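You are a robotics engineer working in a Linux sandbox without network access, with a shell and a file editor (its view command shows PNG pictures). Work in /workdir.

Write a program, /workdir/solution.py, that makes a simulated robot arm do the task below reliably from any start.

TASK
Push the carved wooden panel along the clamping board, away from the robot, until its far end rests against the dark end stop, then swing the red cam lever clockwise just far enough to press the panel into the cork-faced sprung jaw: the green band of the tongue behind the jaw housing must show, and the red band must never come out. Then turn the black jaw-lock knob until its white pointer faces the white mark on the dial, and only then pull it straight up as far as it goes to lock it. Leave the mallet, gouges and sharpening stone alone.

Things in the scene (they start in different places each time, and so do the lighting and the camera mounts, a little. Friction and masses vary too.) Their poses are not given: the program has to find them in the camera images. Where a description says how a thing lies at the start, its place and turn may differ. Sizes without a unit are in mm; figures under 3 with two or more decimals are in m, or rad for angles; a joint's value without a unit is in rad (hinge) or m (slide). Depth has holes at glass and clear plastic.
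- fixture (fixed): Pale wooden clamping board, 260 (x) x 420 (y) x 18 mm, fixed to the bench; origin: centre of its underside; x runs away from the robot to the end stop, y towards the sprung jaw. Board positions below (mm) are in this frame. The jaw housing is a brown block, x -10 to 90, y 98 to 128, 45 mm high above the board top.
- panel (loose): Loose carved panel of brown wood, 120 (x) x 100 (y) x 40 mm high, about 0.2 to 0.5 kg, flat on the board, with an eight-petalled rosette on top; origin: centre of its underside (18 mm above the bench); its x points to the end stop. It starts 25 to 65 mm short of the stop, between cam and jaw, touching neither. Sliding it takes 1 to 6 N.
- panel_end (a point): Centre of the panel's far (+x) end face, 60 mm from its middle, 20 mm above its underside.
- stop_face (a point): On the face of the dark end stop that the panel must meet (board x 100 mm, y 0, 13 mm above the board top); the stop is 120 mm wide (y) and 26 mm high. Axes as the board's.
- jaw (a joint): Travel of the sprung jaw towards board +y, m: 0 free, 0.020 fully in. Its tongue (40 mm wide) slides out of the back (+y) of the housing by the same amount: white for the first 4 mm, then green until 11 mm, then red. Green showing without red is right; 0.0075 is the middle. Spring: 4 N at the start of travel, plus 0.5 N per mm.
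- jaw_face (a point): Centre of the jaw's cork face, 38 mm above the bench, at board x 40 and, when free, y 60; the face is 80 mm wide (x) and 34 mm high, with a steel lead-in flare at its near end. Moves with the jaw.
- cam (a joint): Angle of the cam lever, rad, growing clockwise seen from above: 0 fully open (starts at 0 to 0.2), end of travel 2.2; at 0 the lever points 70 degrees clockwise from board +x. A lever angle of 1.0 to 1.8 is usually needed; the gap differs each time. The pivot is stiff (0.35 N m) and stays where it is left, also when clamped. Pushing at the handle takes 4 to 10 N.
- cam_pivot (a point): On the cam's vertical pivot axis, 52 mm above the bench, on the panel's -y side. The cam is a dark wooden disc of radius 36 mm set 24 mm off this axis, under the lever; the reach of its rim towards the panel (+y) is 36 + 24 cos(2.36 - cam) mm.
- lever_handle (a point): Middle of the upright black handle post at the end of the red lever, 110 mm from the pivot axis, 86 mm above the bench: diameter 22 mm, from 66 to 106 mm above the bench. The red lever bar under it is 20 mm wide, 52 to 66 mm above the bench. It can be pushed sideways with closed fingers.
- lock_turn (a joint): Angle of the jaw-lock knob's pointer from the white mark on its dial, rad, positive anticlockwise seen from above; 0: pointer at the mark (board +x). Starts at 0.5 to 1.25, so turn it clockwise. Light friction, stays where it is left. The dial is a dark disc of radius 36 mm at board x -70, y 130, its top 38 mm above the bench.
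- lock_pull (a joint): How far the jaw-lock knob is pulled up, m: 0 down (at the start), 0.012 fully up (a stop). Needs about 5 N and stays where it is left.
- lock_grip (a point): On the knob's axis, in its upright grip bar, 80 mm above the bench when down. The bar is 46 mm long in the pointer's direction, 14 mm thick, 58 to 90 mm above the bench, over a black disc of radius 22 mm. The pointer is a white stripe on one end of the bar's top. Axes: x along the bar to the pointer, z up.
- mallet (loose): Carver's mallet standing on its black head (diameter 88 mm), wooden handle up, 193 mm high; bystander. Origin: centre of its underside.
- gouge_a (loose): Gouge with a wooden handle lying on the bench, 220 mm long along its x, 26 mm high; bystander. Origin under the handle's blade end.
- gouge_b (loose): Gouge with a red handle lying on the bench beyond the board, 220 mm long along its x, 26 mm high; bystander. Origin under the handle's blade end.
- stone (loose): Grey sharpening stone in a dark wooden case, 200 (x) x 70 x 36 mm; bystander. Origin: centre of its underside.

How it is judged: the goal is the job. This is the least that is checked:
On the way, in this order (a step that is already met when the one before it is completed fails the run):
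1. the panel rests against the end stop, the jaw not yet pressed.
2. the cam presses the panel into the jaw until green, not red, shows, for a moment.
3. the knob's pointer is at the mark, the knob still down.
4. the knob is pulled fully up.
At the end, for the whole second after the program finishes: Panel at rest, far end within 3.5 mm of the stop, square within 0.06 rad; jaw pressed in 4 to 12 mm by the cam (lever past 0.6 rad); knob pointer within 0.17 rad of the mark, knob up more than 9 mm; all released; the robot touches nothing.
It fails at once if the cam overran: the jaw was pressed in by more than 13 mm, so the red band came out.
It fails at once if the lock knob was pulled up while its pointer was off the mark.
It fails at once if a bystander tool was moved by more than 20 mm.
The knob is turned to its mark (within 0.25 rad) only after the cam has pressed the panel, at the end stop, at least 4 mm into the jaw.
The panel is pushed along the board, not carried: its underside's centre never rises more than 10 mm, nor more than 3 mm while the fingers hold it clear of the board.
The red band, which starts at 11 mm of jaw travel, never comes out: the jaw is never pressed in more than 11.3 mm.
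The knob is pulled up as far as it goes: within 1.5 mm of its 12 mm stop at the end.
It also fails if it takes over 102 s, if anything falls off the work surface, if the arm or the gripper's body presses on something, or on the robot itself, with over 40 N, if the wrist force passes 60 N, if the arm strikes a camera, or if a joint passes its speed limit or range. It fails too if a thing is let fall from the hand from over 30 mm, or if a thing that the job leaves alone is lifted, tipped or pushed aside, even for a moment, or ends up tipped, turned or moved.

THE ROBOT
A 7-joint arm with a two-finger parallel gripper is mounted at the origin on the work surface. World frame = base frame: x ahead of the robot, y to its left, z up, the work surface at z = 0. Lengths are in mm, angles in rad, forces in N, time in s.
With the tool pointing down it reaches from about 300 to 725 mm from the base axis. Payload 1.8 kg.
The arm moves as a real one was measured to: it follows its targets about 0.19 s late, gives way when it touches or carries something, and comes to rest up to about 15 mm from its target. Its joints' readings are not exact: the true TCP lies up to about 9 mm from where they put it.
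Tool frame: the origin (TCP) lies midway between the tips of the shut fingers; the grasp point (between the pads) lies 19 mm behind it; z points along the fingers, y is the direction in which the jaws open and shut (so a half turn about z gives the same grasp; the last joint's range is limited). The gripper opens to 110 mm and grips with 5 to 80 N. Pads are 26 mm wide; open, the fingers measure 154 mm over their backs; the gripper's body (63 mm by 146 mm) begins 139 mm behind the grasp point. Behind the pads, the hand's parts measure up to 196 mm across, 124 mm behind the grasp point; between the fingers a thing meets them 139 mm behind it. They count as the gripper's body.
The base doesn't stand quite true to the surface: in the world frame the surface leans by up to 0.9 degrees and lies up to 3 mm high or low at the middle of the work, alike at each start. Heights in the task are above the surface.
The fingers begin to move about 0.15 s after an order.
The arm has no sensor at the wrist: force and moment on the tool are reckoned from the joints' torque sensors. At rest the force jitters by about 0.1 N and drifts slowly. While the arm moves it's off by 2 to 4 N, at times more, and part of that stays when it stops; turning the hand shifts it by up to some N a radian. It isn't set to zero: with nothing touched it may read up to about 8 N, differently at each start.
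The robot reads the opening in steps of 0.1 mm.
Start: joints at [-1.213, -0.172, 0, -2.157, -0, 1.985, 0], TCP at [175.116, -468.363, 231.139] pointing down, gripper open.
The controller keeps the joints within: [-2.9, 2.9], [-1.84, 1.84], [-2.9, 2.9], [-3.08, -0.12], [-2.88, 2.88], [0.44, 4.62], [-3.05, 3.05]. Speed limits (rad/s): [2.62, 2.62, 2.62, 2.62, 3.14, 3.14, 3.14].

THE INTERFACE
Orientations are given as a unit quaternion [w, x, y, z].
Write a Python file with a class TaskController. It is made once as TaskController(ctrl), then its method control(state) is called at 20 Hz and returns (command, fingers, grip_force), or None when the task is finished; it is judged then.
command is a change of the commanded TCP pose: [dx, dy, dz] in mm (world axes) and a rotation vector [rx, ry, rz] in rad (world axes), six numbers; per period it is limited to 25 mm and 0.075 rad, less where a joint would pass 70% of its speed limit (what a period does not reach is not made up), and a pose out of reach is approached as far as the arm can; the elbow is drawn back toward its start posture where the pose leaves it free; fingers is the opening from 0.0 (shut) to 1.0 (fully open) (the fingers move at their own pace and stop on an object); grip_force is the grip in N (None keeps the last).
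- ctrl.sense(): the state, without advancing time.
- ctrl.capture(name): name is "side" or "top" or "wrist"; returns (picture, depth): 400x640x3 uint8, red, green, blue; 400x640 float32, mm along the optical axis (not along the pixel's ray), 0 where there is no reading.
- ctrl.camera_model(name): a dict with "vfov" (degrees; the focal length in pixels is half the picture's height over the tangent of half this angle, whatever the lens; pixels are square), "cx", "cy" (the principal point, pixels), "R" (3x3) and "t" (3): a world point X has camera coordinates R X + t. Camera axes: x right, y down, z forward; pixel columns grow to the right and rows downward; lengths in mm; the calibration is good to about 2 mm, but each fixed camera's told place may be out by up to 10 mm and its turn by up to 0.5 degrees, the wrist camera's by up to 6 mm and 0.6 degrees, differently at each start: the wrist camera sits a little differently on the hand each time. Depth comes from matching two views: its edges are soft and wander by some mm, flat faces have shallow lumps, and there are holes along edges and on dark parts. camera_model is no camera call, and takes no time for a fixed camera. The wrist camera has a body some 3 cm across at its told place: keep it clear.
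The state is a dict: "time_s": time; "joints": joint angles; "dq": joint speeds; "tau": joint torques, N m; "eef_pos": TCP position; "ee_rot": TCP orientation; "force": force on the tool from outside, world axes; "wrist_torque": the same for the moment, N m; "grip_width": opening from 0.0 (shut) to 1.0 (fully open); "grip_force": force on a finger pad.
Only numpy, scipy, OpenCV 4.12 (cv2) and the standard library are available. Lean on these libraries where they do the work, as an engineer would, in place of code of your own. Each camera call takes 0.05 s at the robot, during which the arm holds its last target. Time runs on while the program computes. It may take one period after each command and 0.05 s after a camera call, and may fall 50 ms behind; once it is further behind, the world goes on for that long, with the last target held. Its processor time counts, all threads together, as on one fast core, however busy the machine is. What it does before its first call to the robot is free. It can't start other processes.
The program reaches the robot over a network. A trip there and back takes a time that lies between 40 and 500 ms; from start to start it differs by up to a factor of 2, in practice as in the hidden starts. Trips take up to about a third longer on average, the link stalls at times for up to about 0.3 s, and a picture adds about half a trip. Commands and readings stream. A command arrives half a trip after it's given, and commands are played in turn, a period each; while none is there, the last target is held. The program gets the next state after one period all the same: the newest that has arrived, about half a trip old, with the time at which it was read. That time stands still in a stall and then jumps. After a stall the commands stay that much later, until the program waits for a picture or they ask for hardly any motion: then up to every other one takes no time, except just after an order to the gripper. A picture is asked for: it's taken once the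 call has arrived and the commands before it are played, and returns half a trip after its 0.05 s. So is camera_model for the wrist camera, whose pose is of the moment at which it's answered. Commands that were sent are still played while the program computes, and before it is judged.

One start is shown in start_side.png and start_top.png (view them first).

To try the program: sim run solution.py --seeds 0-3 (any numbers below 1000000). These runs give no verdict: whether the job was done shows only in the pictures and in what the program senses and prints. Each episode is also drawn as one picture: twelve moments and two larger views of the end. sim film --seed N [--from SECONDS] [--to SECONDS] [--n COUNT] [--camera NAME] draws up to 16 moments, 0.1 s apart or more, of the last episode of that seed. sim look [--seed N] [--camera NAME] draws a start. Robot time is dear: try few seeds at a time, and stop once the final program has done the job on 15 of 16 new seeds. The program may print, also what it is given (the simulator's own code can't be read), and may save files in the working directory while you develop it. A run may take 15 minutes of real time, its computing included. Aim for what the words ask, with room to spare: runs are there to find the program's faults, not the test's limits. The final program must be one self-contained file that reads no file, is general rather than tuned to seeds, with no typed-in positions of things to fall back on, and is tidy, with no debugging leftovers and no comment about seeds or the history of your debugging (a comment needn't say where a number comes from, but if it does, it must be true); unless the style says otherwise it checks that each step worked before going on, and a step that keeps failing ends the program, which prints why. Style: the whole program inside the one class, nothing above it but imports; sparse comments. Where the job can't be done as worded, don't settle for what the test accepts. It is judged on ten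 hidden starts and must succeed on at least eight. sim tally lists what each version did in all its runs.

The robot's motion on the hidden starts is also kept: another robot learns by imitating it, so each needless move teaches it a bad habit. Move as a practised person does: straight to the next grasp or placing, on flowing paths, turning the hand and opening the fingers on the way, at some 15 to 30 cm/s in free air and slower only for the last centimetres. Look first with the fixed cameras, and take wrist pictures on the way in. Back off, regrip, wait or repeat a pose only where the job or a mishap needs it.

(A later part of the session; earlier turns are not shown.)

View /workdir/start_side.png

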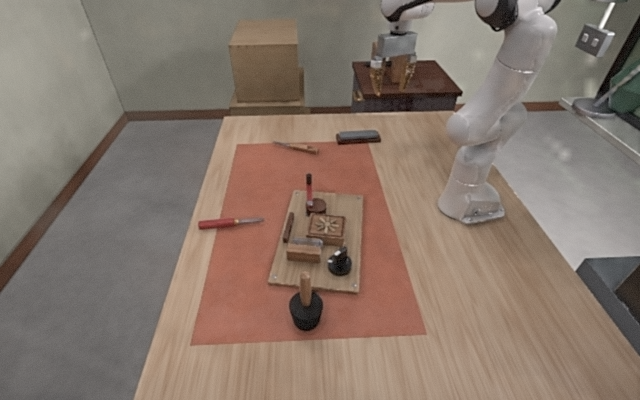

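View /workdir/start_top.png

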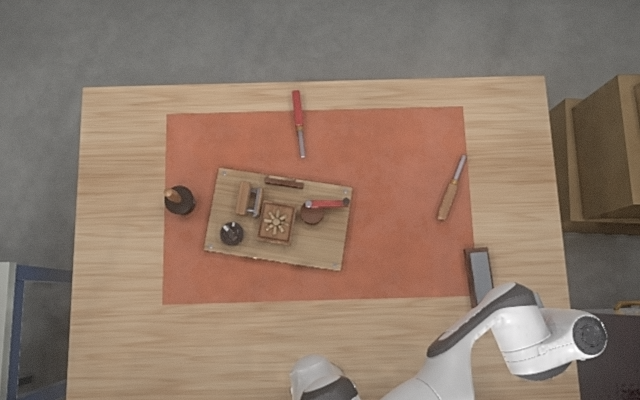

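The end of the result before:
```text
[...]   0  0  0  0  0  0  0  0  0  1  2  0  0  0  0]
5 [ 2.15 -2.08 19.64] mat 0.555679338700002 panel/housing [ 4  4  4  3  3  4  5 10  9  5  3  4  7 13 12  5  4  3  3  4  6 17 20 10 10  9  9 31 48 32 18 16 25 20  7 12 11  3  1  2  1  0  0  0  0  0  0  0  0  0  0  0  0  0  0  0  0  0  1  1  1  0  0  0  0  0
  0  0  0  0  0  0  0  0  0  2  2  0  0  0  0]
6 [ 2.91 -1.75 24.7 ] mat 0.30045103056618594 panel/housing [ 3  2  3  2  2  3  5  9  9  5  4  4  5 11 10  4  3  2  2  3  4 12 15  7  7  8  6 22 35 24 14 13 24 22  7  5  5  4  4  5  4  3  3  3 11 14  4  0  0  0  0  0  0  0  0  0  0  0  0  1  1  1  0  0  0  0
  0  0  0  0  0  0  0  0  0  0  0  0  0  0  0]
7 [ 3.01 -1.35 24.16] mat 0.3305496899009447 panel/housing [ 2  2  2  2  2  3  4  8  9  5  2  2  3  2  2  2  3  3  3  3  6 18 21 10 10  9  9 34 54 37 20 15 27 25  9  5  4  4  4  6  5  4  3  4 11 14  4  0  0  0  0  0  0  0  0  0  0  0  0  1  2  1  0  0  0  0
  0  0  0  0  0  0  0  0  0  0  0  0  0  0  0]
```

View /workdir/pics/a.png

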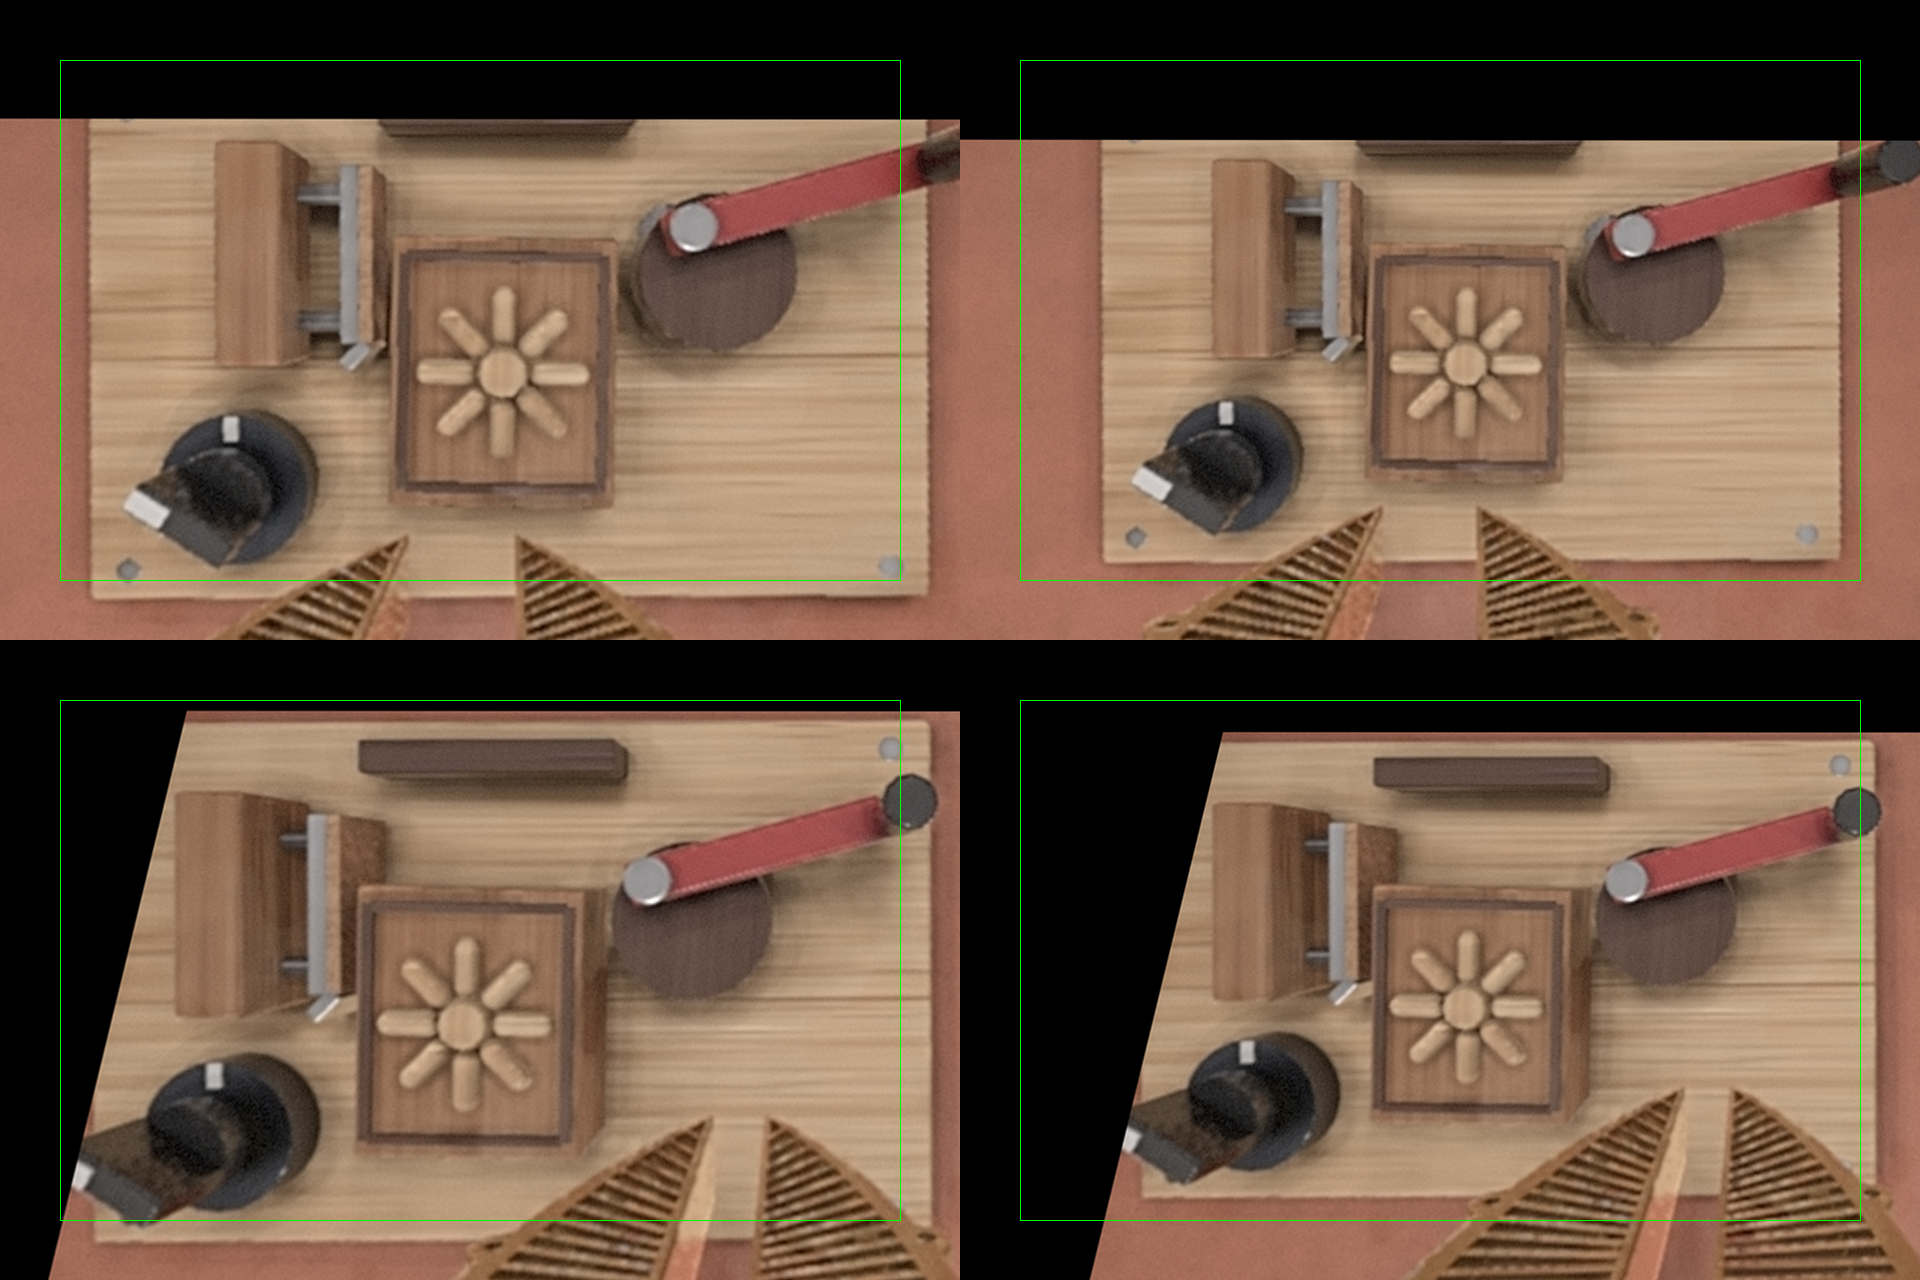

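```bash
cd /workdir; cat > solution.py <<'E'
import cv2
import numpy as np
from scipy.ndimage import gaussian_filter1d
from scipy.optimize import least_squares
from scipy.spatial.transform import Rotation


class TaskController:
    """Push the panel home, clamp it with the cam, then turn and pull the lock knob.

    Hand poses are (x, y, z, yaw) with the fingers pointing down; frames are 4x4 matrices.
    """

    DT = 0.05
    FAST, TURN_RATE = 270.0, 1.2
    OPEN, STROKE = 0.45, 110.0
    PAD_HALF, SHOULDER_Z = 13.0, -123.5
    BOARD_TOP, PANEL_HOME_X = 18.0, 40.0
    LEVER, LEVER_ZERO = 110.0, np.radians(-70.0)
    KNOB = (-70.0, 130.0)
    JAW_GOAL = 7.5
    TRIES = 3
    # Weights on log RGB that rise on stepping into a part.
    DARKER, REDDER = np.array([-0.2, -0.2, -0.1]), np.array([1.0, -1.0, 0.0])

    def __init__(self, ctrl):
        cv2.setNumThreads(1)
        self.ctrl = ctrl
        self.steps = self.job()
        self.fingers, self.grip = 1.0, 20.0

    def control(self, state):
        self.state = state
        try:
            return next(self.steps, None)
        except RuntimeError as why:
            print(f"Stopped at {state['time_s']:.1f} s: {why}")
            return None

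    # ---- geometry

    @staticmethod
    def frame(xyz, rotvec=(0.0, 0.0, 0.0)):
        T = np.eye(4)
        T[:3, :3] = cv2.Rodrigues(np.array(rotvec, float))[0]
        T[:3, 3] = xyz
        return T

    @staticmethod
    def apply(T, points):
        return np.asarray(points) @ T[:3, :3].T + T[:3, 3]

    @staticmethod
    def yaw_of(T):
        return np.arctan2(T[1, 0], T[0, 0])

    @staticmethod
    def wrap(angle):
        return (angle + np.pi) % (2 * np.pi) - np.pi

    def tool_frame(self, state):
        return self.frame(state["eef_pos"], Rotation.from_quat(np.roll(state["ee_rot"], -1)).as_rotvec())

    def to_world(self, pose):
        return np.r_[self.apply(self.board, pose[:3]), pose[3] + self.yaw_of(self.board)]

    def hand(self):
        """Measured hand pose in the board frame."""
        T = np.linalg.inv(self.board) @ self.tool_frame(self.state)
        return np.r_[T[:3, 3], self.yaw_of(T)]

    # ---- perception

    def camera_frame(self, model):
        return np.linalg.inv(self.frame(model["t"], Rotation.from_matrix(model["R"]).as_rotvec()))

    @staticmethod
    def lens(model):
        return 200.0 / np.tan(np.radians(model["vfov"]) / 2), np.array([model["cx"], model["cy"]])

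    def cloud(self, depth, model, step):
        f, centre = self.lens(model)
        d = depth[::step, ::step]
        v, u = np.nonzero(d)
        return np.c_[(np.c_[u, v] * step - centre) / f, np.ones(len(u))] * d[v, u, None]

    def project(self, points):
        f, centre = self.lens(self.wrist)
        return points[..., :2] / points[..., 2:] * f + centre

    @staticmethod
    def sample(image, uv):
        return cv2.remap(image, uv.astype(np.float32), None, cv2.INTER_LINEAR)

    def level(self, points, height):
        """Frame that puts the lowest large plane among the points at the given height."""
        if len(points) < 200:
            raise RuntimeError("too little of the work is in view")
        A, z = np.c_[points[:, :2], np.ones(len(points))], points[:, 2]
        c = np.array([0.0, 0.0, np.percentile(z, 30)])
        for band in (12.0, 8.0, 5.0, 3.0, 2.0):
            near = abs(A @ c - z) < band
            c = np.linalg.lstsq(A[near], z[near], rcond=None)[0]
        return self.frame([0, 0, c[2] - height], [c[1], -c[0], 0])

    def match_relief(self, points, span, yaws):
        """Board frame within span of the origin whose relief best explains the points."""
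        cell, half = 4.0, np.array([48, 62])
        shift = (np.array(span) / cell).astype(int)
        shape = tuple(2 * (half + shift) + 1)
        ij = np.rint(points[:, :2] / cell).astype(int) + half + shift
        ok = (ij >= 0).all(1) & (ij < shape).all(1) & (abs(points[:, 2] - 45) < 70)
        index, size = np.ravel_multi_index(ij[ok].T, shape), shape[0] * shape[1]
        count = np.bincount(index, minlength=size).reshape(shape)
        total = np.bincount(index, np.minimum(points[ok, 2], 45), size).reshape(shape)
        seen, height = np.float32(count > 0), np.float32(total / np.maximum(count, 1))
        X, Y = np.mgrid[-half[0]:half[0] + 1, -half[1]:half[1] + 1] * cell
        found = []
        for a in yaws:
            x, y = X * np.cos(a) + Y * np.sin(a), Y * np.cos(a) - X * np.sin(a)
            relief = np.float32((abs(x) < 130) & (abs(y) < 210)) * self.BOARD_TOP
            relief[(abs(x - 10) < 70) & (abs(y) < 50)] = 32
            relief[(abs(x - 40) < 50) & (abs(y - 113) < 15)] = 45
            relief[(abs(x - 108) < 8) & (abs(y) < 60)] = 44
            relief[np.hypot(x - self.KNOB[0], y - self.KNOB[1]) < 36] = 40
            gain = (2 * cv2.matchTemplate(height, relief, cv2.TM_CCORR)
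                    - cv2.matchTemplate(seen, relief ** 2, cv2.TM_CCORR))
            _, best, _, (j, i) = cv2.minMaxLoc(gain)
            found.append((best, (i - shift[0]) * cell, (j - shift[1]) * cell, a))
        best, x, y, a = max(found)
        if best <= 0:
            raise RuntimeError("the clamping board is not in view")
        return self.frame([x, y, 0], [0, 0, a])

    @staticmethod
    def box_edge(x0, x1, y0, y1, bottom, top, colour):
        """Outline samples: x, y, bottom, top, outward normal, colour weights."""
        xs, ys = np.arange(x0 + 3, x1 - 2, 4.0), np.arange(y0 + 3, y1 - 2, 4.0)
        rows = [(x, y, bottom, top, 0, n) for y, n in ((y0, -1), (y1, 1)) for x in xs]
        rows += [(x, y, bottom, top, n, 0) for x, n in ((x0, -1), (x1, 1)) for y in ys]
        return np.c_[rows, np.tile(colour, (len(rows), 1))]

    @staticmethod
    def round_edge(x, y, radius, bottom, top, colour):
        a = np.linspace(0, 2 * np.pi, 40, endpoint=False)
        n = np.c_[np.cos(a), np.sin(a)]
        return np.c_[radius * n + (x, y), np.tile((bottom, top), (40, 1)), n, np.tile(colour, (40, 1))]

    def fit_outline(self, name, T, edges, slack):
        """Refine a part's frame T (in the camera) so that its silhouette lies on the picture's edges."""
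        free = np.flatnonzero(slack)
        slack = np.array(slack, float)[free]
        normal = np.c_[edges[:, 4:6], np.zeros(len(edges))]
        facing = ((np.linalg.inv(T)[:2, 3] - edges[:, :2]) * edges[:, 4:6]).sum(1) > 0
        points = np.c_[edges[:, :2], np.where(facing, edges[:, 2], edges[:, 3])]

        def moved(p):
            d = np.zeros(6)
            d[free] = p * slack
            return T @ self.frame(d[:3], d[3:])

        p = np.zeros(len(free))
        for reach in (6.0, 3.0, 2.0):
            s = np.arange(-reach - 1.5, reach + 1.6, 0.25)
            rays = self.apply(moved(p), points[:, None] + s[:, None] * normal[:, None])
            uv = self.project(rays)
            clear = ((uv > 1) & (uv < (638, 398))).all((1, 2))
            clear &= self.sample(self.nearest, uv)[:, len(s) // 2] > rays[:, len(s) // 2, 2] - 22
            signal = (self.sample(self.log_rgb, uv) * edges[:, None, 6:]).sum(2)
            drop = -gaussian_filter1d(signal, 3.0, axis=1, order=1)[:, 5:-5]
            k = drop.argmax(1)
            use = clear & (k > 0) & (k < drop.shape[1] - 1) & (drop.max(1) > 0.003)
            if use.sum() < 20:
                raise RuntimeError(f"the {name} cannot be made out")
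            target = uv[np.flatnonzero(use), k[use] + 5]
            along = self.project(self.apply(moved(p), points[use] + np.cross(normal[use], (0, 0, 1))))
            along -= self.project(self.apply(moved(p), points[use]))
            across = along[:, ::-1] * (1, -1) / np.linalg.norm(along, axis=1, keepdims=True)

            def misfit(q):
                return np.r_[((self.project(self.apply(moved(q), points[use])) - target) * across).sum(1), q]

            fit = least_squares(misfit, p, loss="cauchy", f_scale=reach / 3, max_nfev=8, ftol=1e-3)
            p = fit.x
        self.dbg(name, moved(p), points[use], target, fit.fun, clear.sum(), p * slack)
        if (abs(fit.fun[:-len(p)]) < 1.2).sum() < 0.4 * clear.sum():
            raise RuntimeError(f"the {name} does not match its outline")
        return moved(p)

    def dbg(self, *a):
        pass

    def look_from_above(self):
        model = self.ctrl.camera_model("top")
        _, depth = self.ctrl.capture("top")
        middle = self.frame([520, 0, 0])
        points = self.apply(np.linalg.inv(middle) @ self.camera_frame(model), self.cloud(depth, model, 1))
        points = points[(abs(points) < (400, 620, 130)).all(1)]
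        bench = self.level(points[(abs(points) < (280, 500, 40)).all(1)][::8], 0.0)
        T = middle @ bench @ self.match_relief(self.apply(np.linalg.inv(bench), points), (180, 320),
                                               np.arange(-0.6, 0.61, 0.04))
        self.board = self.frame([T[0, 3], T[1, 3], 0], [0, 0, self.yaw_of(T)])

    def calibrate_mount(self, points):
        """Shift the camera's told place so that the fingers appear where they are."""
        x, y, z = self.apply(self.mount, points).T
        gap = self.state["grip_width"] * self.STROKE / 2
        blade = (abs(z + 50) < 30) & (abs(x) < 25) & (abs(abs(y) - gap - 8) < 18)
        if blade.sum() < 100:
            raise RuntimeError("the wrist camera does not see the fingers")
        dx = self.PAD_HALF - np.percentile(x[blade], 70)
        pad = blade & (y < 0) & (abs(x + dx) < 6)
        dy = -gap - np.median(y[pad])
        shoulder = (abs(z - self.SHOULDER_Z) < 12) & (abs(x + dx - 3) < 5) & (abs(abs(y + dy) - gap - 6) < 3)
        dz = self.SHOULDER_Z - np.median(z[shoulder])
        self.dbg("mount", dx, dy, dz, pad.sum(), shoulder.sum())
        self.mount = self.frame([dx, dy, dz]) @ self.mount

    def look(self, first=False):
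        """Take a wrist picture and register the board in it."""
        picture, depth = self.ctrl.capture("wrist")
        self.state = self.ctrl.sense()
        self.log_rgb = np.log(picture.astype(np.float32) + 8)
        self.nearest = cv2.erode(np.where(depth > 0, depth, np.float32(2000)), np.ones((3, 3)))
        points = self.cloud(depth, self.wrist, 2)
        if first:
            self.calibrate_mount(points)
        camera = self.tool_frame(self.state) @ self.mount
        T = np.linalg.inv(camera) @ self.board
        local = self.apply(np.linalg.inv(T), points[::3])
        T = T @ self.level(local[(abs(local - (0, 0, 18)) < (105, 185, 22)).all(1)], self.BOARD_TOP)
        if first:
            T = T @ self.match_relief(self.apply(np.linalg.inv(T), points), (48, 48), np.arange(-0.08, 0.09, 0.02))
        else:
            T = T @ self.match_relief(self.apply(np.linalg.inv(T), points), (16, 16), [0.0])
        edges = np.r_[self.box_edge(-130, 130, -210, 210, 0, 18, -self.REDDER),
                      self.box_edge(-10, 90, 98, 128, 18, 63, self.REDDER),
                      self.box_edge(100, 116, -60, 60, 18, 44, self.DARKER),
                      self.round_edge(*self.KNOB, 36, 18, 38, self.DARKER)]
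        self.view = self.fit_outline("board", T, edges, (10, 10, 2, 0.003, 0.003, 0.05))
        self.points = self.apply(np.linalg.inv(self.view), points)
        # Moves use a level frame that agrees with the picture just under the hand.
        seen = camera @ self.view
        anchor = np.r_[self.apply(np.linalg.inv(seen), self.state["eef_pos"])[:2], 70.0]
        self.board = self.frame(self.apply(seen, anchor), [0, 0, self.yaw_of(seen)]) @ self.frame(-anchor)

    def fit_part(self, name, x, y, yaw, edges):
        T = self.fit_outline(name, self.view @ self.frame([x, y, 0], [0, 0, yaw]), edges, (8, 8, 0, 0, 0, 0.15))
        T = np.linalg.inv(self.view) @ T
        return np.array([T[0, 3], T[1, 3], self.yaw_of(T)])

    def plan_view(self, xs, ys, z):
        """Log RGB of the last picture on a level grid in the board frame, and the grid."""
        X, Y = np.meshgrid(xs, ys, indexing="ij")
        grid = np.stack([X, Y, np.full(X.shape, z)], -1)
        return self.sample(self.log_rgb, self.project(self.apply(self.view, grid))), grid[..., :2]

    def find_panel(self):
        x, y, z = self.points.T
        top = (abs(z - 59.5) < 3.5) & (abs(y - 3) < 59) & (abs(x) < 110)
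        if top.sum() < 200:
            raise RuntimeError("the panel is not on the board")
        inlay = np.r_[self.box_edge(-53, 53, -47, 47, 59, 59, self.DARKER),
                      self.box_edge(-49, 49, -43, 43, 59, 59, -self.DARKER)]
        return self.fit_part("panel", np.percentile(x[top], 98) - 57, np.percentile(y[top], 2) + 47.5, 0.0, inlay)

    def find_lever(self):
        """Pivot x, y and the cam angle."""
        x, y, z = self.points.T
        bar = self.points[(abs(z - 68) < 5) & (abs(y + 140) < 85) & (abs(x) < 130), :2]
        if len(bar) < 100:
            raise RuntimeError("the cam lever is not in view")
        line = cv2.fitLine(np.float32(bar), cv2.DIST_HUBER, 0, 0.01, 0.01).ravel()
        out = line[:2] * np.sign(line[:2] @ (-0.6, -0.8))
        pivot = line[2:] + out * (np.percentile((bar - line[2:]) @ out, 2) + 9)
        sides = self.box_edge(14, 96, -10, 10, 52, 66, self.REDDER)
        cam = 24 * np.array([np.cos(self.CAM_AT), np.sin(self.CAM_AT)])
        edges = np.r_[sides[sides[:, 4] == 0], self.round_edge(0, 0, 11, 66, 70, -self.REDDER),
                      self.round_edge(*cam, 36, 20, 52, self.DARKER)]
        x, y, angle = self.fit_part("cam lever", *pivot, np.arctan2(out[1], out[0]), edges)
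        return x, y, self.wrap(self.LEVER_ZERO - angle)

    CAM_AT = np.pi / 2 + 2.36 - np.radians(-70.0)

    def find_knob(self):
        """Pointer angle and how far the knob is up."""
        offset = self.points[:, :2] - self.KNOB
        z = self.points[:, 2]
        near = (np.hypot(*offset.T) < 26) & (abs(z - 95) < 12)
        if near.sum() < 20:
            raise RuntimeError("the lock knob is not in view")
        top = np.percentile(z[near], 70)
        span = np.arange(-26, 26.1, 0.5)
        colour, grid = self.plan_view(span + self.KNOB[0], span + self.KNOB[1], top)
        angles = np.arange(-np.pi, np.pi, 0.02)
        u, v = np.meshgrid(np.arange(9, 21.0), np.arange(-8, 8.1, 0.5))
        c, s = np.cos(angles)[:, None], np.sin(angles)[:, None]
        xy = np.stack([c * u.ravel() - s * v.ravel(), s * u.ravel() + c * v.ravel()], -1)
        blue = self.sample(colour[..., 2].copy(), (xy[..., ::-1] + 26) / 0.5)
        stripe = abs(v.ravel()) < 4.5
        contrast = blue[:, stripe].mean(1) - blue[:, ~stripe].mean(1)
        self.dbg("knob", contrast.max(), top, near.sum())
        if contrast.max() < 0.25:
            raise RuntimeError("the knob's pointer cannot be made out")
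        return angles[contrast.argmax()], top - 90

    def read_tongue(self):
        """Widths of green and of red that show behind the jaw housing."""
        colour, _ = self.plan_view(np.arange(28, 53.0), np.arange(122, 152, 0.25), 45.0)
        r, g, b = np.median(colour, 0).T
        return 0.25 * np.sum(g - r > 0.15), 0.25 * np.sum(r - g > 0.7)
E
cat > dev/off.py <<'E'
import pickle,glob,numpy as np,cv2,sys,time
sys.path.insert(0,'.')
from solution import TaskController as TC
np.set_printoptions(precision=3,suppress=True,linewidth=200)
class C:
    def capture(s,n): return s.p[1]
    def camera_model(s,n): return s.p[2]
    def sense(s): return s.p[5]
class D(TC):
    def job(s): return None
    def dbg(s,name,*a):
        if name in('mount','knob'): print('  ',name,np.array(a));return
        T,pts,tg,fun,n,p=a
        print('  ',name,'n',n,len(tg),'in',(abs(fun)<1.2).sum(),'med %.2f'%np.median(abs(fun)),p)
        for q in s.project(s.apply(T,pts)): cv2.circle(s.im,tuple(np.int32((q+.5)*2*8)),8,(0,255,0),-1,shift=3)
        for q in tg: cv2.circle(s.im,tuple(np.int32((q+.5)*2*8)),8,(255,0,0),-1,shift=3)
if __name__=='__main__':
  ims=[];R=[]
  for f in sorted(glob.glob('data/s_*')):
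    log,pics,b=pickle.load(open(f,'rb'))
    c=C();d=D(c);c.p=pics[0];t=time.process_time();d.look_from_above();print(f,d.board[:2,3],d.yaw_of(d.board),time.process_time()-t)
    d.wrist=pics[1][2];d.mount=np.linalg.inv(d.tool_frame(pics[1][5]))@d.camera_frame(d.wrist)
    for k in range(2,8):
        c.p=pics[k];d.im=cv2.resize(c.p[1][0][...,::-1],None,fx=2,fy=2,interpolation=cv2.INTER_CUBIC);t=time.process_time()
        d.look(k==2);print(k,d.board[:3,3],d.yaw_of(d.board),time.process_time()-t)
        for fn in (d.find_panel,d.find_lever,d.find_knob):
            try: print('     =>',fn.__name__,np.array(fn()))
            except RuntimeError as e: print('     =>',e)
        if k in(2,5): ims.append(d.im)
        if k in (2,6):
          for z in(59,70):
            col,_=d.plan_view(np.arange(130,-110,-1/3),np.arange(180,-140,-1/3),z);R.append(np.uint8(np.exp(col[...,::-1])-8))
  cv2.imwrite('pics/a.png',np.vstack(ims[:2]));cv2.imwrite('pics/b.png',np.vstack([np.hstack(R[:2]),np.hstack(R[4:6])]))
E
python3 dev/off.py
```

View /workdir/pics/a.png

View /workdir/pics/b.png

```text
data/s_517_-47.pkl [516.002 -44.   ] -0.24005761397954778 0.3770686790000001
   mount [  4.248  -1.568  -0.663 101.    253.   ]
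   board n 306 300 in 268 med 0.25 [ 1.681 -0.152 -0.734  0.003 -0.001 -0.002]
2 [508.271 -57.588  -0.263] -0.22128538560007938 0.15015154600000002
   panel n 188 168 in 126 med 0.60 [ 0.728 -1.388 -0.02 ]
     => find_panel [-12.012   1.989  -0.02 ]
   cam lever n 120 104 in 77 med 0.59 [-1.154  0.586 -0.011]
     => find_lever [ 50.322 -79.519   0.088]
   knob [  0.714  90.622 198.   ]
     => find_knob [1.038 0.622]
   board n 253 244 in 227 med 0.25 [ 2.101 -2.773 -0.712  0.003 -0.     0.002]
3 [508.897 -55.563  -0.425] -0.21905165556903977 0.062164231999999986
   panel n 188 175 in 97 med 1.00 [ 0.167 -0.597 -0.018]
     => find_panel [-12.326   2.449  -0.018]
   cam lever n 71 48 in 39 med 0.34 [2.77  2.702 0.043]
     => find_lever [ 51.471 -80.909   0.166]
   knob [  0.71   90.504 320.   ]
     => find_knob [1.078 0.504]
   board n 247 230 in 205 med 0.23 [ 0.366  0.054 -0.523 -0.     0.006 -0.004]
4 [507.688 -57.858   2.132] -0.22253219604595237 0.06458584000000012
   panel n 144 123 in 103 med 0.48 [-1.235  1.266 -0.025]
     => find_panel [-13.083   2.633  -0.025]
   cam lever n 89 82 in 63 med 0.52 [-3.652 -1.482 -0.045]
     => find_lever [ 47.389 -78.795   0.093]
   knob [ 0.054 87.188 21.   ]
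     => the knob's pointer cannot be made out
   board n 325 291 in 278 med 0.28 [ 1.121 -2.022 -1.054  0.002  0.001  0.002]
5 [507.103 -58.404  -0.446] -0.21997112756266882 0.06450584100000034
   panel n 188 168 in 141 med 0.62 [-0.253  1.913 -0.025]
     => find_panel [-12.808   3.192  -0.025]
   cam lever n 113 102 in 66 med 0.61 [-2.594  0.162 -0.004]
     => find_lever [ 49.807 -79.413   0.089]
   knob [  0.971  90.767 212.   ]
     => find_knob [2.298 0.767]
   board n 360 341 in 303 med 0.26 [ 0.609  0.7   -0.472 -0.001 -0.007 -0.   ]
6 [510.106 -53.337   0.49 ] -0.21981344952681825 0.07142629599999983
   panel n 118 102 in 76 med 0.50 [ 0.351 -1.952 -0.015]
     => find_panel [-11.515   1.064  -0.015]
   cam lever n 104 80 in 65 med 0.46 [ 0.765 -0.248 -0.008]
     => find_lever [ 50.843 -80.299   0.111]
   knob [  0.915  91.706 232.   ]
     => find_knob [0.978 1.706]
   board n 259 246 in 241 med 0.22 [ 3.193 -2.078  0.533 -0.005 -0.004  0.001]
7 [510.639 -54.358   1.058] -0.21825718700353772 0.06447586999999988
   panel n 188 162 in 139 med 0.51 [ 0.612 -2.165 -0.018]
     => find_panel [-12.525   1.298  -0.018]
   cam lever n 87 69 in 56 med 0.41 [-0.75  -0.127 -0.032]
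     => find_lever [ 49.837 -79.247   0.123]
   knob [  0.892  90.897 220.   ]
     => find_knob [0.998 0.897]
data/s_552_202.pkl [551.989 203.992] 0.239965655195955 0.3454542860000003
   mount [  2.539   3.52    1.086 112.    244.   ]
   board n 274 255 in 238 med 0.23 [ 2.071 -3.592  0.32   0.01  -0.     0.006]
2 [562.589 178.808   1.644] 0.24670333103940628 0.1457682870000001
   panel n 188 146 in 129 med 0.61 [ 0.945 -1.172  0.009]
     => find_panel [-3.528  0.715  0.009]
   cam lever n 112 92 in 69 med 0.62 [-0.91  -0.908  0.029]
     => find_lever [ 49.277 -81.091   0.044]
   knob [  0.695  88.834 198.   ]
     => find_knob [ 1.178 -1.166]
   board n 248 236 in 226 med 0.24 [ 5.782 -0.974  0.135 -0.001  0.     0.006]
3 [561.543 182.955   0.873] 0.25269531335441053 0.05910391500000012
   panel n 170 98 in 48 med 1.25 [ 2.772 -2.343  0.061]
     => the panel does not match its outline
     => the cam lever is not in view
   knob [  0.696  90.471 344.   ]
     => find_knob [1.098 0.471]
   board n 243 238 in 216 med 0.20 [ 2.381  1.39   0.276 -0.001  0.    -0.005]
4 [559.835 177.371   5.399] 0.24749007570941034 0.06670511899999987
   panel n 136 116 in 74 med 0.49 [-0.191 -3.041  0.003]
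     => find_panel [-2.718 -2.995  0.003]
   cam lever n 98 75 in 57 med 0.56 [-4.148 -0.509 -0.041]
     => find_lever [ 48.204 -80.473   0.077]
   knob [ 0.196 88.689 35.   ]
     => the knob's pointer cannot be made out
   board n 216 191 in 178 med 0.18 [ 2.656 -0.198  1.042 -0.001 -0.001  0.002]
5 [560.496 178.978   3.365] 0.2500562737809997 0.06244425299999978
   panel n 188 162 in 120 med 0.71 [ 1.672 -3.127 -0.002]
     => find_panel [-3.467 -4.326 -0.002]
   cam lever n 118 97 in 54 med 1.01 [-3.529 -0.256 -0.004]
     => find_lever [ 48.885 -82.99    0.07 ]
   knob [  1.119  89.013 195.   ]
     => find_knob [ 2.318 -0.987]
   board n 337 311 in 261 med 0.24 [-2.79   2.305  0.113 -0.002 -0.002 -0.001]
6 [562.703 183.319   0.934] 0.24901371265280367 0.05886969500000028
   panel n 134 112 in 88 med 0.69 [ 0.893 -1.749  0.013]
     => find_panel [-2.911 -1.069  0.013]
   cam lever n 84 72 in 56 med 0.47 [ 0.062 -0.751  0.063]
     => find_lever [ 50.373 -82.447   0.055]
   knob [  0.94   91.518 158.   ]
     => find_knob [1.078 1.518]
   board n 222 216 in 201 med 0.23 [ 2.655 -1.41  -0.31   0.005  0.    -0.001]
7 [563.562 182.703   1.667] 0.24812455058561508 0.05827997500000004
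   panel n 188 150 in 111 med 0.71 [-0.006 -2.995  0.015]
     => find_panel [-3.537 -2.083  0.015]
   cam lever n 68 56 in 47 med 0.52 [ 0.893  0.025 -0.054]
     => find_lever [ 50.196 -82.877   0.094]
   knob [  0.894  90.526 206.   ]
     => find_knob [1.138 0.526]
```

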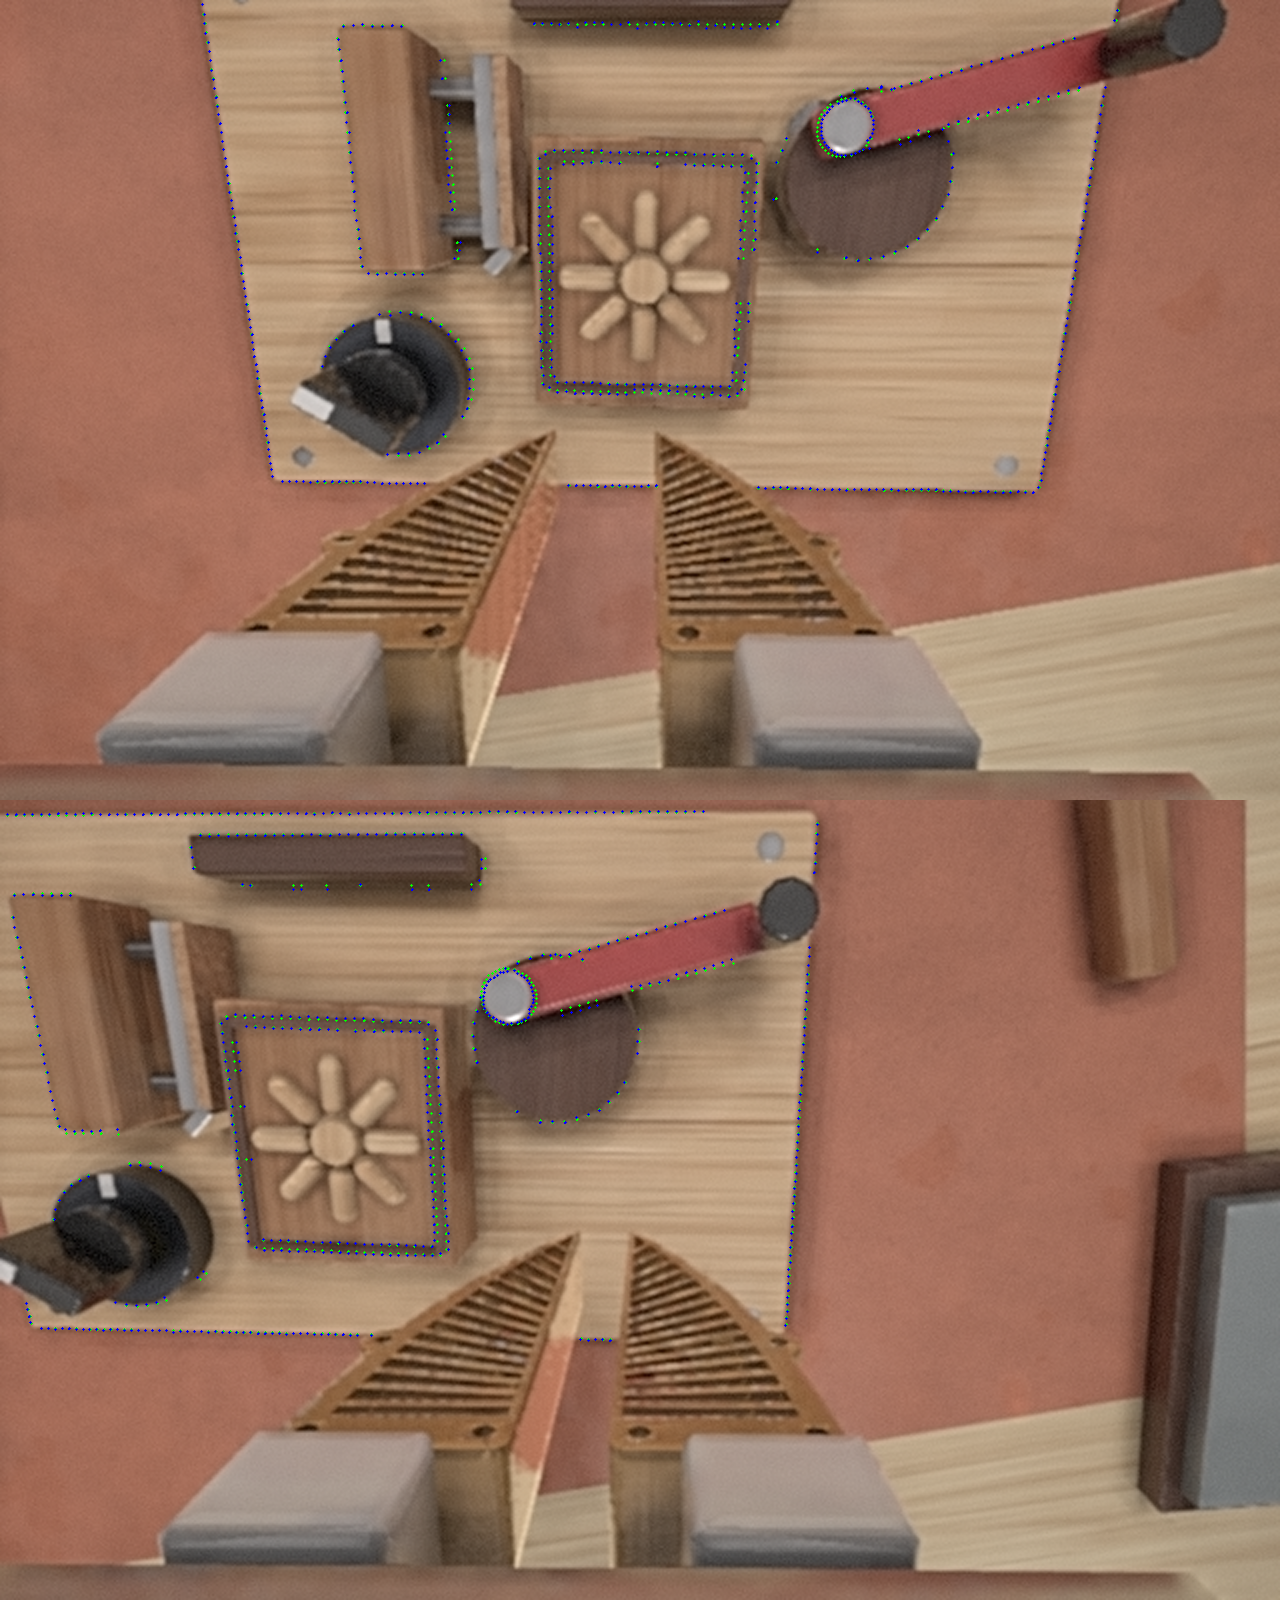

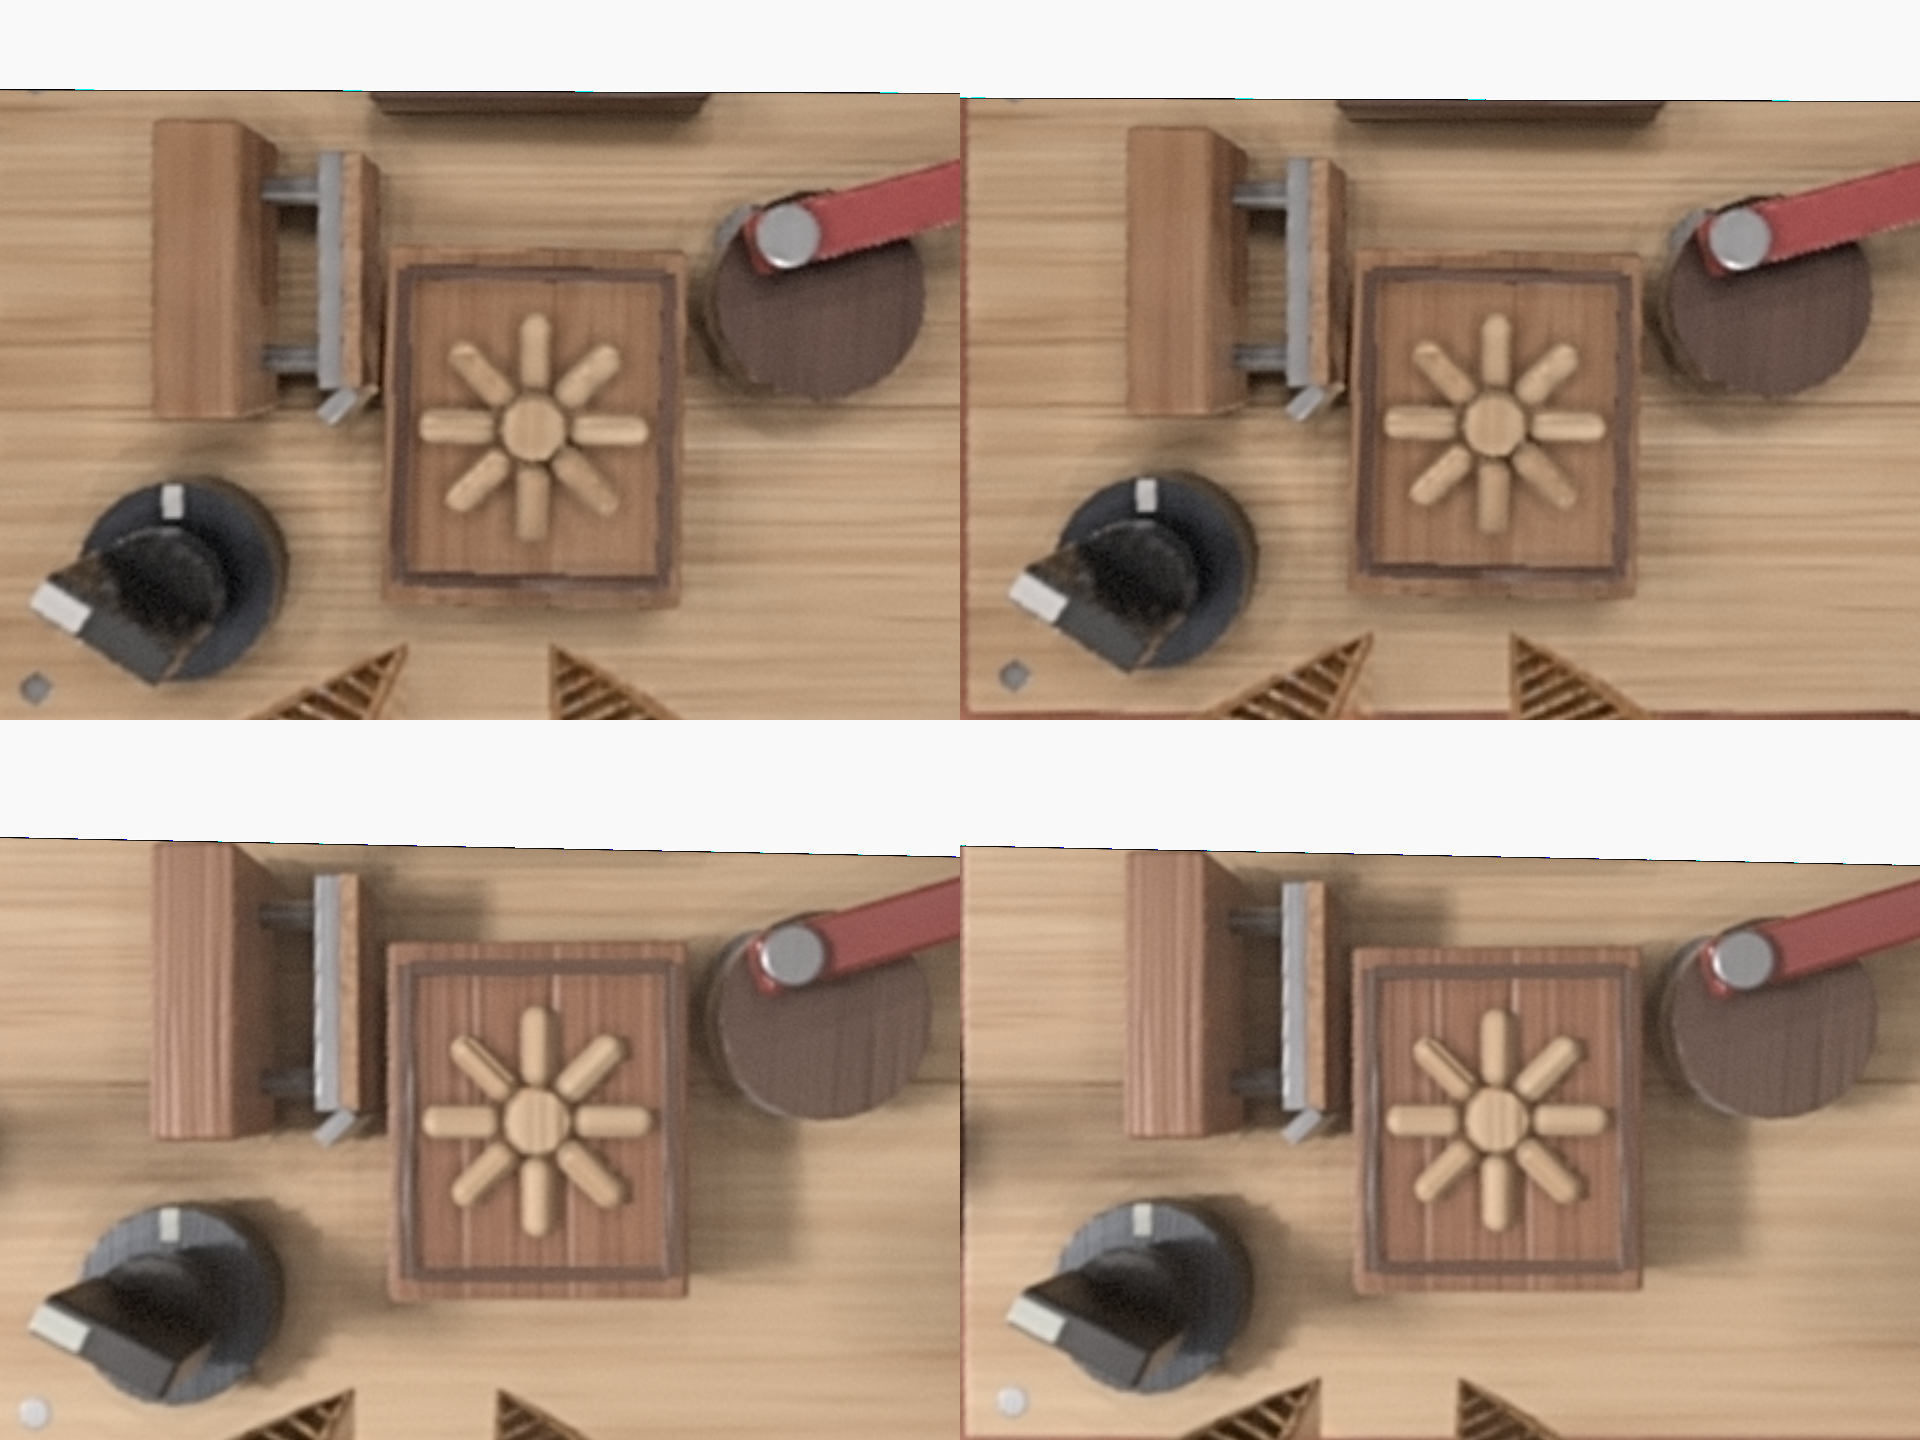

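```bash
cd /workdir; cat > dev/cal.py <<'E'
import sys;sys.path.insert(0,'dev')
from off import *
class Q(D):
    def dbg(s,name,*a):
        if name not in('mount','knob'): s.med=np.median(abs(a[3]))
for f,(px,py,cam,qx,qy) in zip(sorted(glob.glob('data/s_*')),((50,-80,.09,-12.3,2),(50,-81.5,.05,-3.3,0))):
    log,pics,b=pickle.load(open(f,'rb'))
    c=C();d=Q(c);c.p=pics[0];d.look_from_above()
    d.wrist=pics[1][2];d.mount=np.linalg.inv(d.tool_frame(pics[1][5]))@d.camera_frame(d.wrist)
    for k in range(2,8):
        c.p=pics[k];d.look(k==2);o=''
        P=d.points;m=np.hypot(P[:,0]-px,P[:,1]-py)<6
        print(k,'cam at',np.linalg.inv(d.view)[:3,3].round(),'capz',np.median(P[m,2]) if m.any() else 0,'hub',np.median(P[np.hypot(P[:,0]-qx,P[:,1]-qy)<6,2]))
        def T(n,x,y,a,e):
            try: r=d.fit_part('x',x,y,a,e);return ' | %s %s %.2f'%(n,r.round(2),d.med)
            except RuntimeError: return ' | %s fail'%n
        for z in(68,70,72): o+=T('cap%d'%z,px,py,0,d.round_edge(0,0,10,66,z,-d.REDDER))
        s=d.box_edge(14,96,-10,10,52,66,d.REDDER);s=s[s[:,4]==0]
        o+=T('all',px,py,d.LEVER_ZERO-cam,np.r_[s,d.round_edge(0,0,10,66,70,-d.REDDER)])
        print(o);o=''
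        for z in(58,60,62):
            e=[]
            for a in np.arange(8)*np.pi/4:
                R=d.frame([0,0,0],[0,0,a])[:2,:2]
                for r in np.arange(17,34,3.):
                    for n in(-1,1): e.append(np.r_[R@(r,5*n),z,z,R@(0,n),(-.5,1,0)])
                e.append(np.r_[R@(38,0),z,z,R@(1,0),(-.5,1,0)])
            o+=T('ros%d'%z,qx,qy,0,np.array(e))
        o+=T('sil',qx,qy,0,d.box_edge(-60,60,-50,50,18,58,d.REDDER))
        print(o)
E
python3 dev/cal.py
```

```text
2 cam at [ 22.  -7. 370.] capz 70.83388795732867 hub 66.31813221165669
 | cap68 [ 50.69 -80.47  -0.  ] 0.56 | cap70 [ 50.52 -80.24   0.  ] 0.31 | cap72 [ 50.34 -79.96  -0.  ] 0.32 | all [ 50.44 -80.25  -1.31] 0.39
 | ros58 [-12.83   2.32  -0.02] 0.28 | ros60 [-12.64   2.24  -0.02] 0.28 | ros62 [-12.41   2.23  -0.02] 0.30 | sil [-12.37   1.65  -0.03] 0.53
3 cam at [ -4.  -7. 319.] capz 71.09940174967956 hub 65.8367029769556
 | cap68 [ 50.55 -80.42   0.  ] 0.39 | cap70 [ 50.65 -80.05   0.  ] 0.25 | cap72 [ 50.79 -79.82  -0.  ] 0.34 | all [ 50.72 -80.05  -1.27] 0.30
 | ros58 [-12.71   2.46  -0.02] 0.37 | ros60 [-12.66   2.39  -0.02] 0.35 | ros62 [-12.61   2.3   -0.02] 0.33 | sil [-12.89   2.57  -0.01] 0.67
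4 cam at [ 150. -196.  359.] capz 70.38595454179733 hub 65.37674845664066
 | cap68 [ 47.87 -78.21  -0.  ] 0.28 | cap70 [ 48.33 -78.63   0.  ] 0.27 | cap72 [ 48.79 -78.99   0.23] 0.29 | all [ 48.07 -78.73  -1.33] 0.29
 | ros58 [-15.39   4.23  -0.02] 0.32 | ros60 [-14.28   2.89  -0.02] 0.29 | ros62 [-13.19   1.57  -0.02] 0.30 | sil [-13.46  -1.87  -0.06] 0.82
5 cam at [  48. -146.  360.] capz 71.17798640619449 hub 66.2779268541301
 | cap68 [ 49.36 -78.98  -0.  ] 0.33 | cap70 [ 49.35 -79.3    0.  ] 0.29 | cap72 [ 49.31 -79.65   0.  ] 0.29 | all [ 49.26 -79.32  -1.3 ] 0.30
 | ros58 [-13.54   4.18  -0.02] 0.29 | ros60 [-13.13   3.18  -0.02] 0.28 | ros62 [-12.76   2.15  -0.02] 0.29 | sil [-11.98   3.25  -0.02] 0.43
6 cam at [ 12. 179. 355.] capz 70.02493898619306 hub 66.11101510394522
 | cap68 [ 50.8  -83.37   0.01] 0.34 | cap70 [ 50.9 -81.7  -0. ] 0.44 | cap72 [ 50.49 -79.7    0.  ] 0.28 | all [ 51.11 -81.57  -1.28] 0.46
 | ros58 [-12.26  -0.81  -0.01] 0.30 | ros60 [-12.1    0.42  -0.01] 0.30 | ros62 [-12.03   1.65  -0.01] 0.31 | sil [-11.75   3.22  -0.01] 0.21
7 cam at [ 24. 118. 353.] capz 69.02043869384227 hub 64.77100574955048
 | cap68 [ 49.68 -81.87  -0.  ] 0.30 | cap70 [ 49.55 -80.55   0.  ] 0.37 | cap72 [ 49.42 -79.05   0.01] 0.57 | all [ 49.52 -80.72  -1.33] 0.45
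 | ros58 [-13.08   0.58  -0.02] 0.49 | ros60 [-12.81   1.38  -0.02] 0.48 | ros62 [-12.55   2.17  -0.02] 0.49 | sil [-12.47   3.75  -0.02] 0.53
2 cam at [  8.   3. 367.] capz 70.6580509345329 hub 64.8247285572699
 | cap68 [ 50.58 -82.07  -0.  ] 0.29 | cap70 [ 50.36 -81.65  -0.  ] 0.31 | cap72 [ 50.18 -81.27   0.  ] 0.35 | all [ 50.14 -81.66  -1.28] 0.34
 | ros58 [-3.72  1.71 -0.  ] 0.26 | ros60 [-3.65  1.68 -0.  ] 0.27 | ros62 [-3.58  1.7   0.  ] 0.26 | sil [-3.09 -0.38 -0.01] 0.32
3 cam at [-17.  -2. 315.] capz 0 hub 65.10418229985089
 | cap68 fail | cap70 fail | cap72 fail | all fail
 | ros58 [-3.55 -0.5  -0.  ] 0.33 | ros60 [-3.65 -0.57 -0.  ] 0.31 | ros62 [-3.72 -0.62  0.  ] 0.32 | sil [-3.29 -1.61 -0.  ] 0.22
4 cam at [ 136. -192.  354.] capz 69.61217094685213 hub 65.01003839363443
 | cap68 [ 48.96 -80.89   0.  ] 0.44 | cap70 [ 49.39 -81.16  -0.  ] 0.29 | cap72 [ 49.41 -81.34   0.  ] 0.49 | all [ 49.28 -81.18  -1.31] 0.40
 | ros58 [-5.17  2.45  0.  ] 0.31 | ros60 [-4.22  1.13  0.  ] 0.24 | ros62 [-3.25 -0.27  0.  ] 0.26 | sil [-4.18 -2.61 -0.  ] 0.16
5 cam at [  34. -141.  354.] capz 68.85039951086605 hub 64.48844144162129
 | cap68 [ 49.42 -82.65   0.  ] 0.35 | cap70 [ 49.47 -82.76  -0.01] 0.33 | cap72 [ 49.59 -82.85   0.02] 0.32 | all [ 49.38 -82.78  -1.3 ] 0.52
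 | ros58 [-4.36  0.84  0.  ] 0.34 | ros60 [-4.09 -0.2   0.  ] 0.36 | ros62 [-3.83 -1.23  0.  ] 0.38 | sil [-3.01 -1.82 -0.03] 0.58
6 cam at [  4. 186. 354.] capz 69.70782771035192 hub 65.12612319976517
 | cap68 [ 51.13 -85.56  -0.  ] 0.40 | cap70 [ 50.67 -84.53  -0.16] 0.32 | cap72 [ 50.14 -81.55  -0.  ] 0.38 | all [ 50.68 -83.69  -1.27] 0.81
 | ros58 [-3.15 -2.34  0.  ] 0.49 | ros60 [-3.07 -1.08  0.  ] 0.46 | ros62 [-3.    0.14  0.  ] 0.33 | sil [-3.14 -3.   -0.  ] 0.30
7 cam at [ 11. 128. 352.] capz 70.73618395241735 hub 65.48527034417492
 | cap68 [ 50.6  -85.49  -0.  ] 0.30 | cap70 [ 50.34 -84.16   0.01] 0.41 | cap72 [ 50.01 -82.41   0.02] 0.61 | all [ 50.32 -84.07  -1.31] 0.31
 | ros58 [-3.67 -1.36 -0.  ] 0.34 | ros60 [-3.56 -0.54 -0.  ] 0.33 | ros62 [-3.45  0.3  -0.  ] 0.34 | sil [-3.24 -0.62  0.01] 0.39
```

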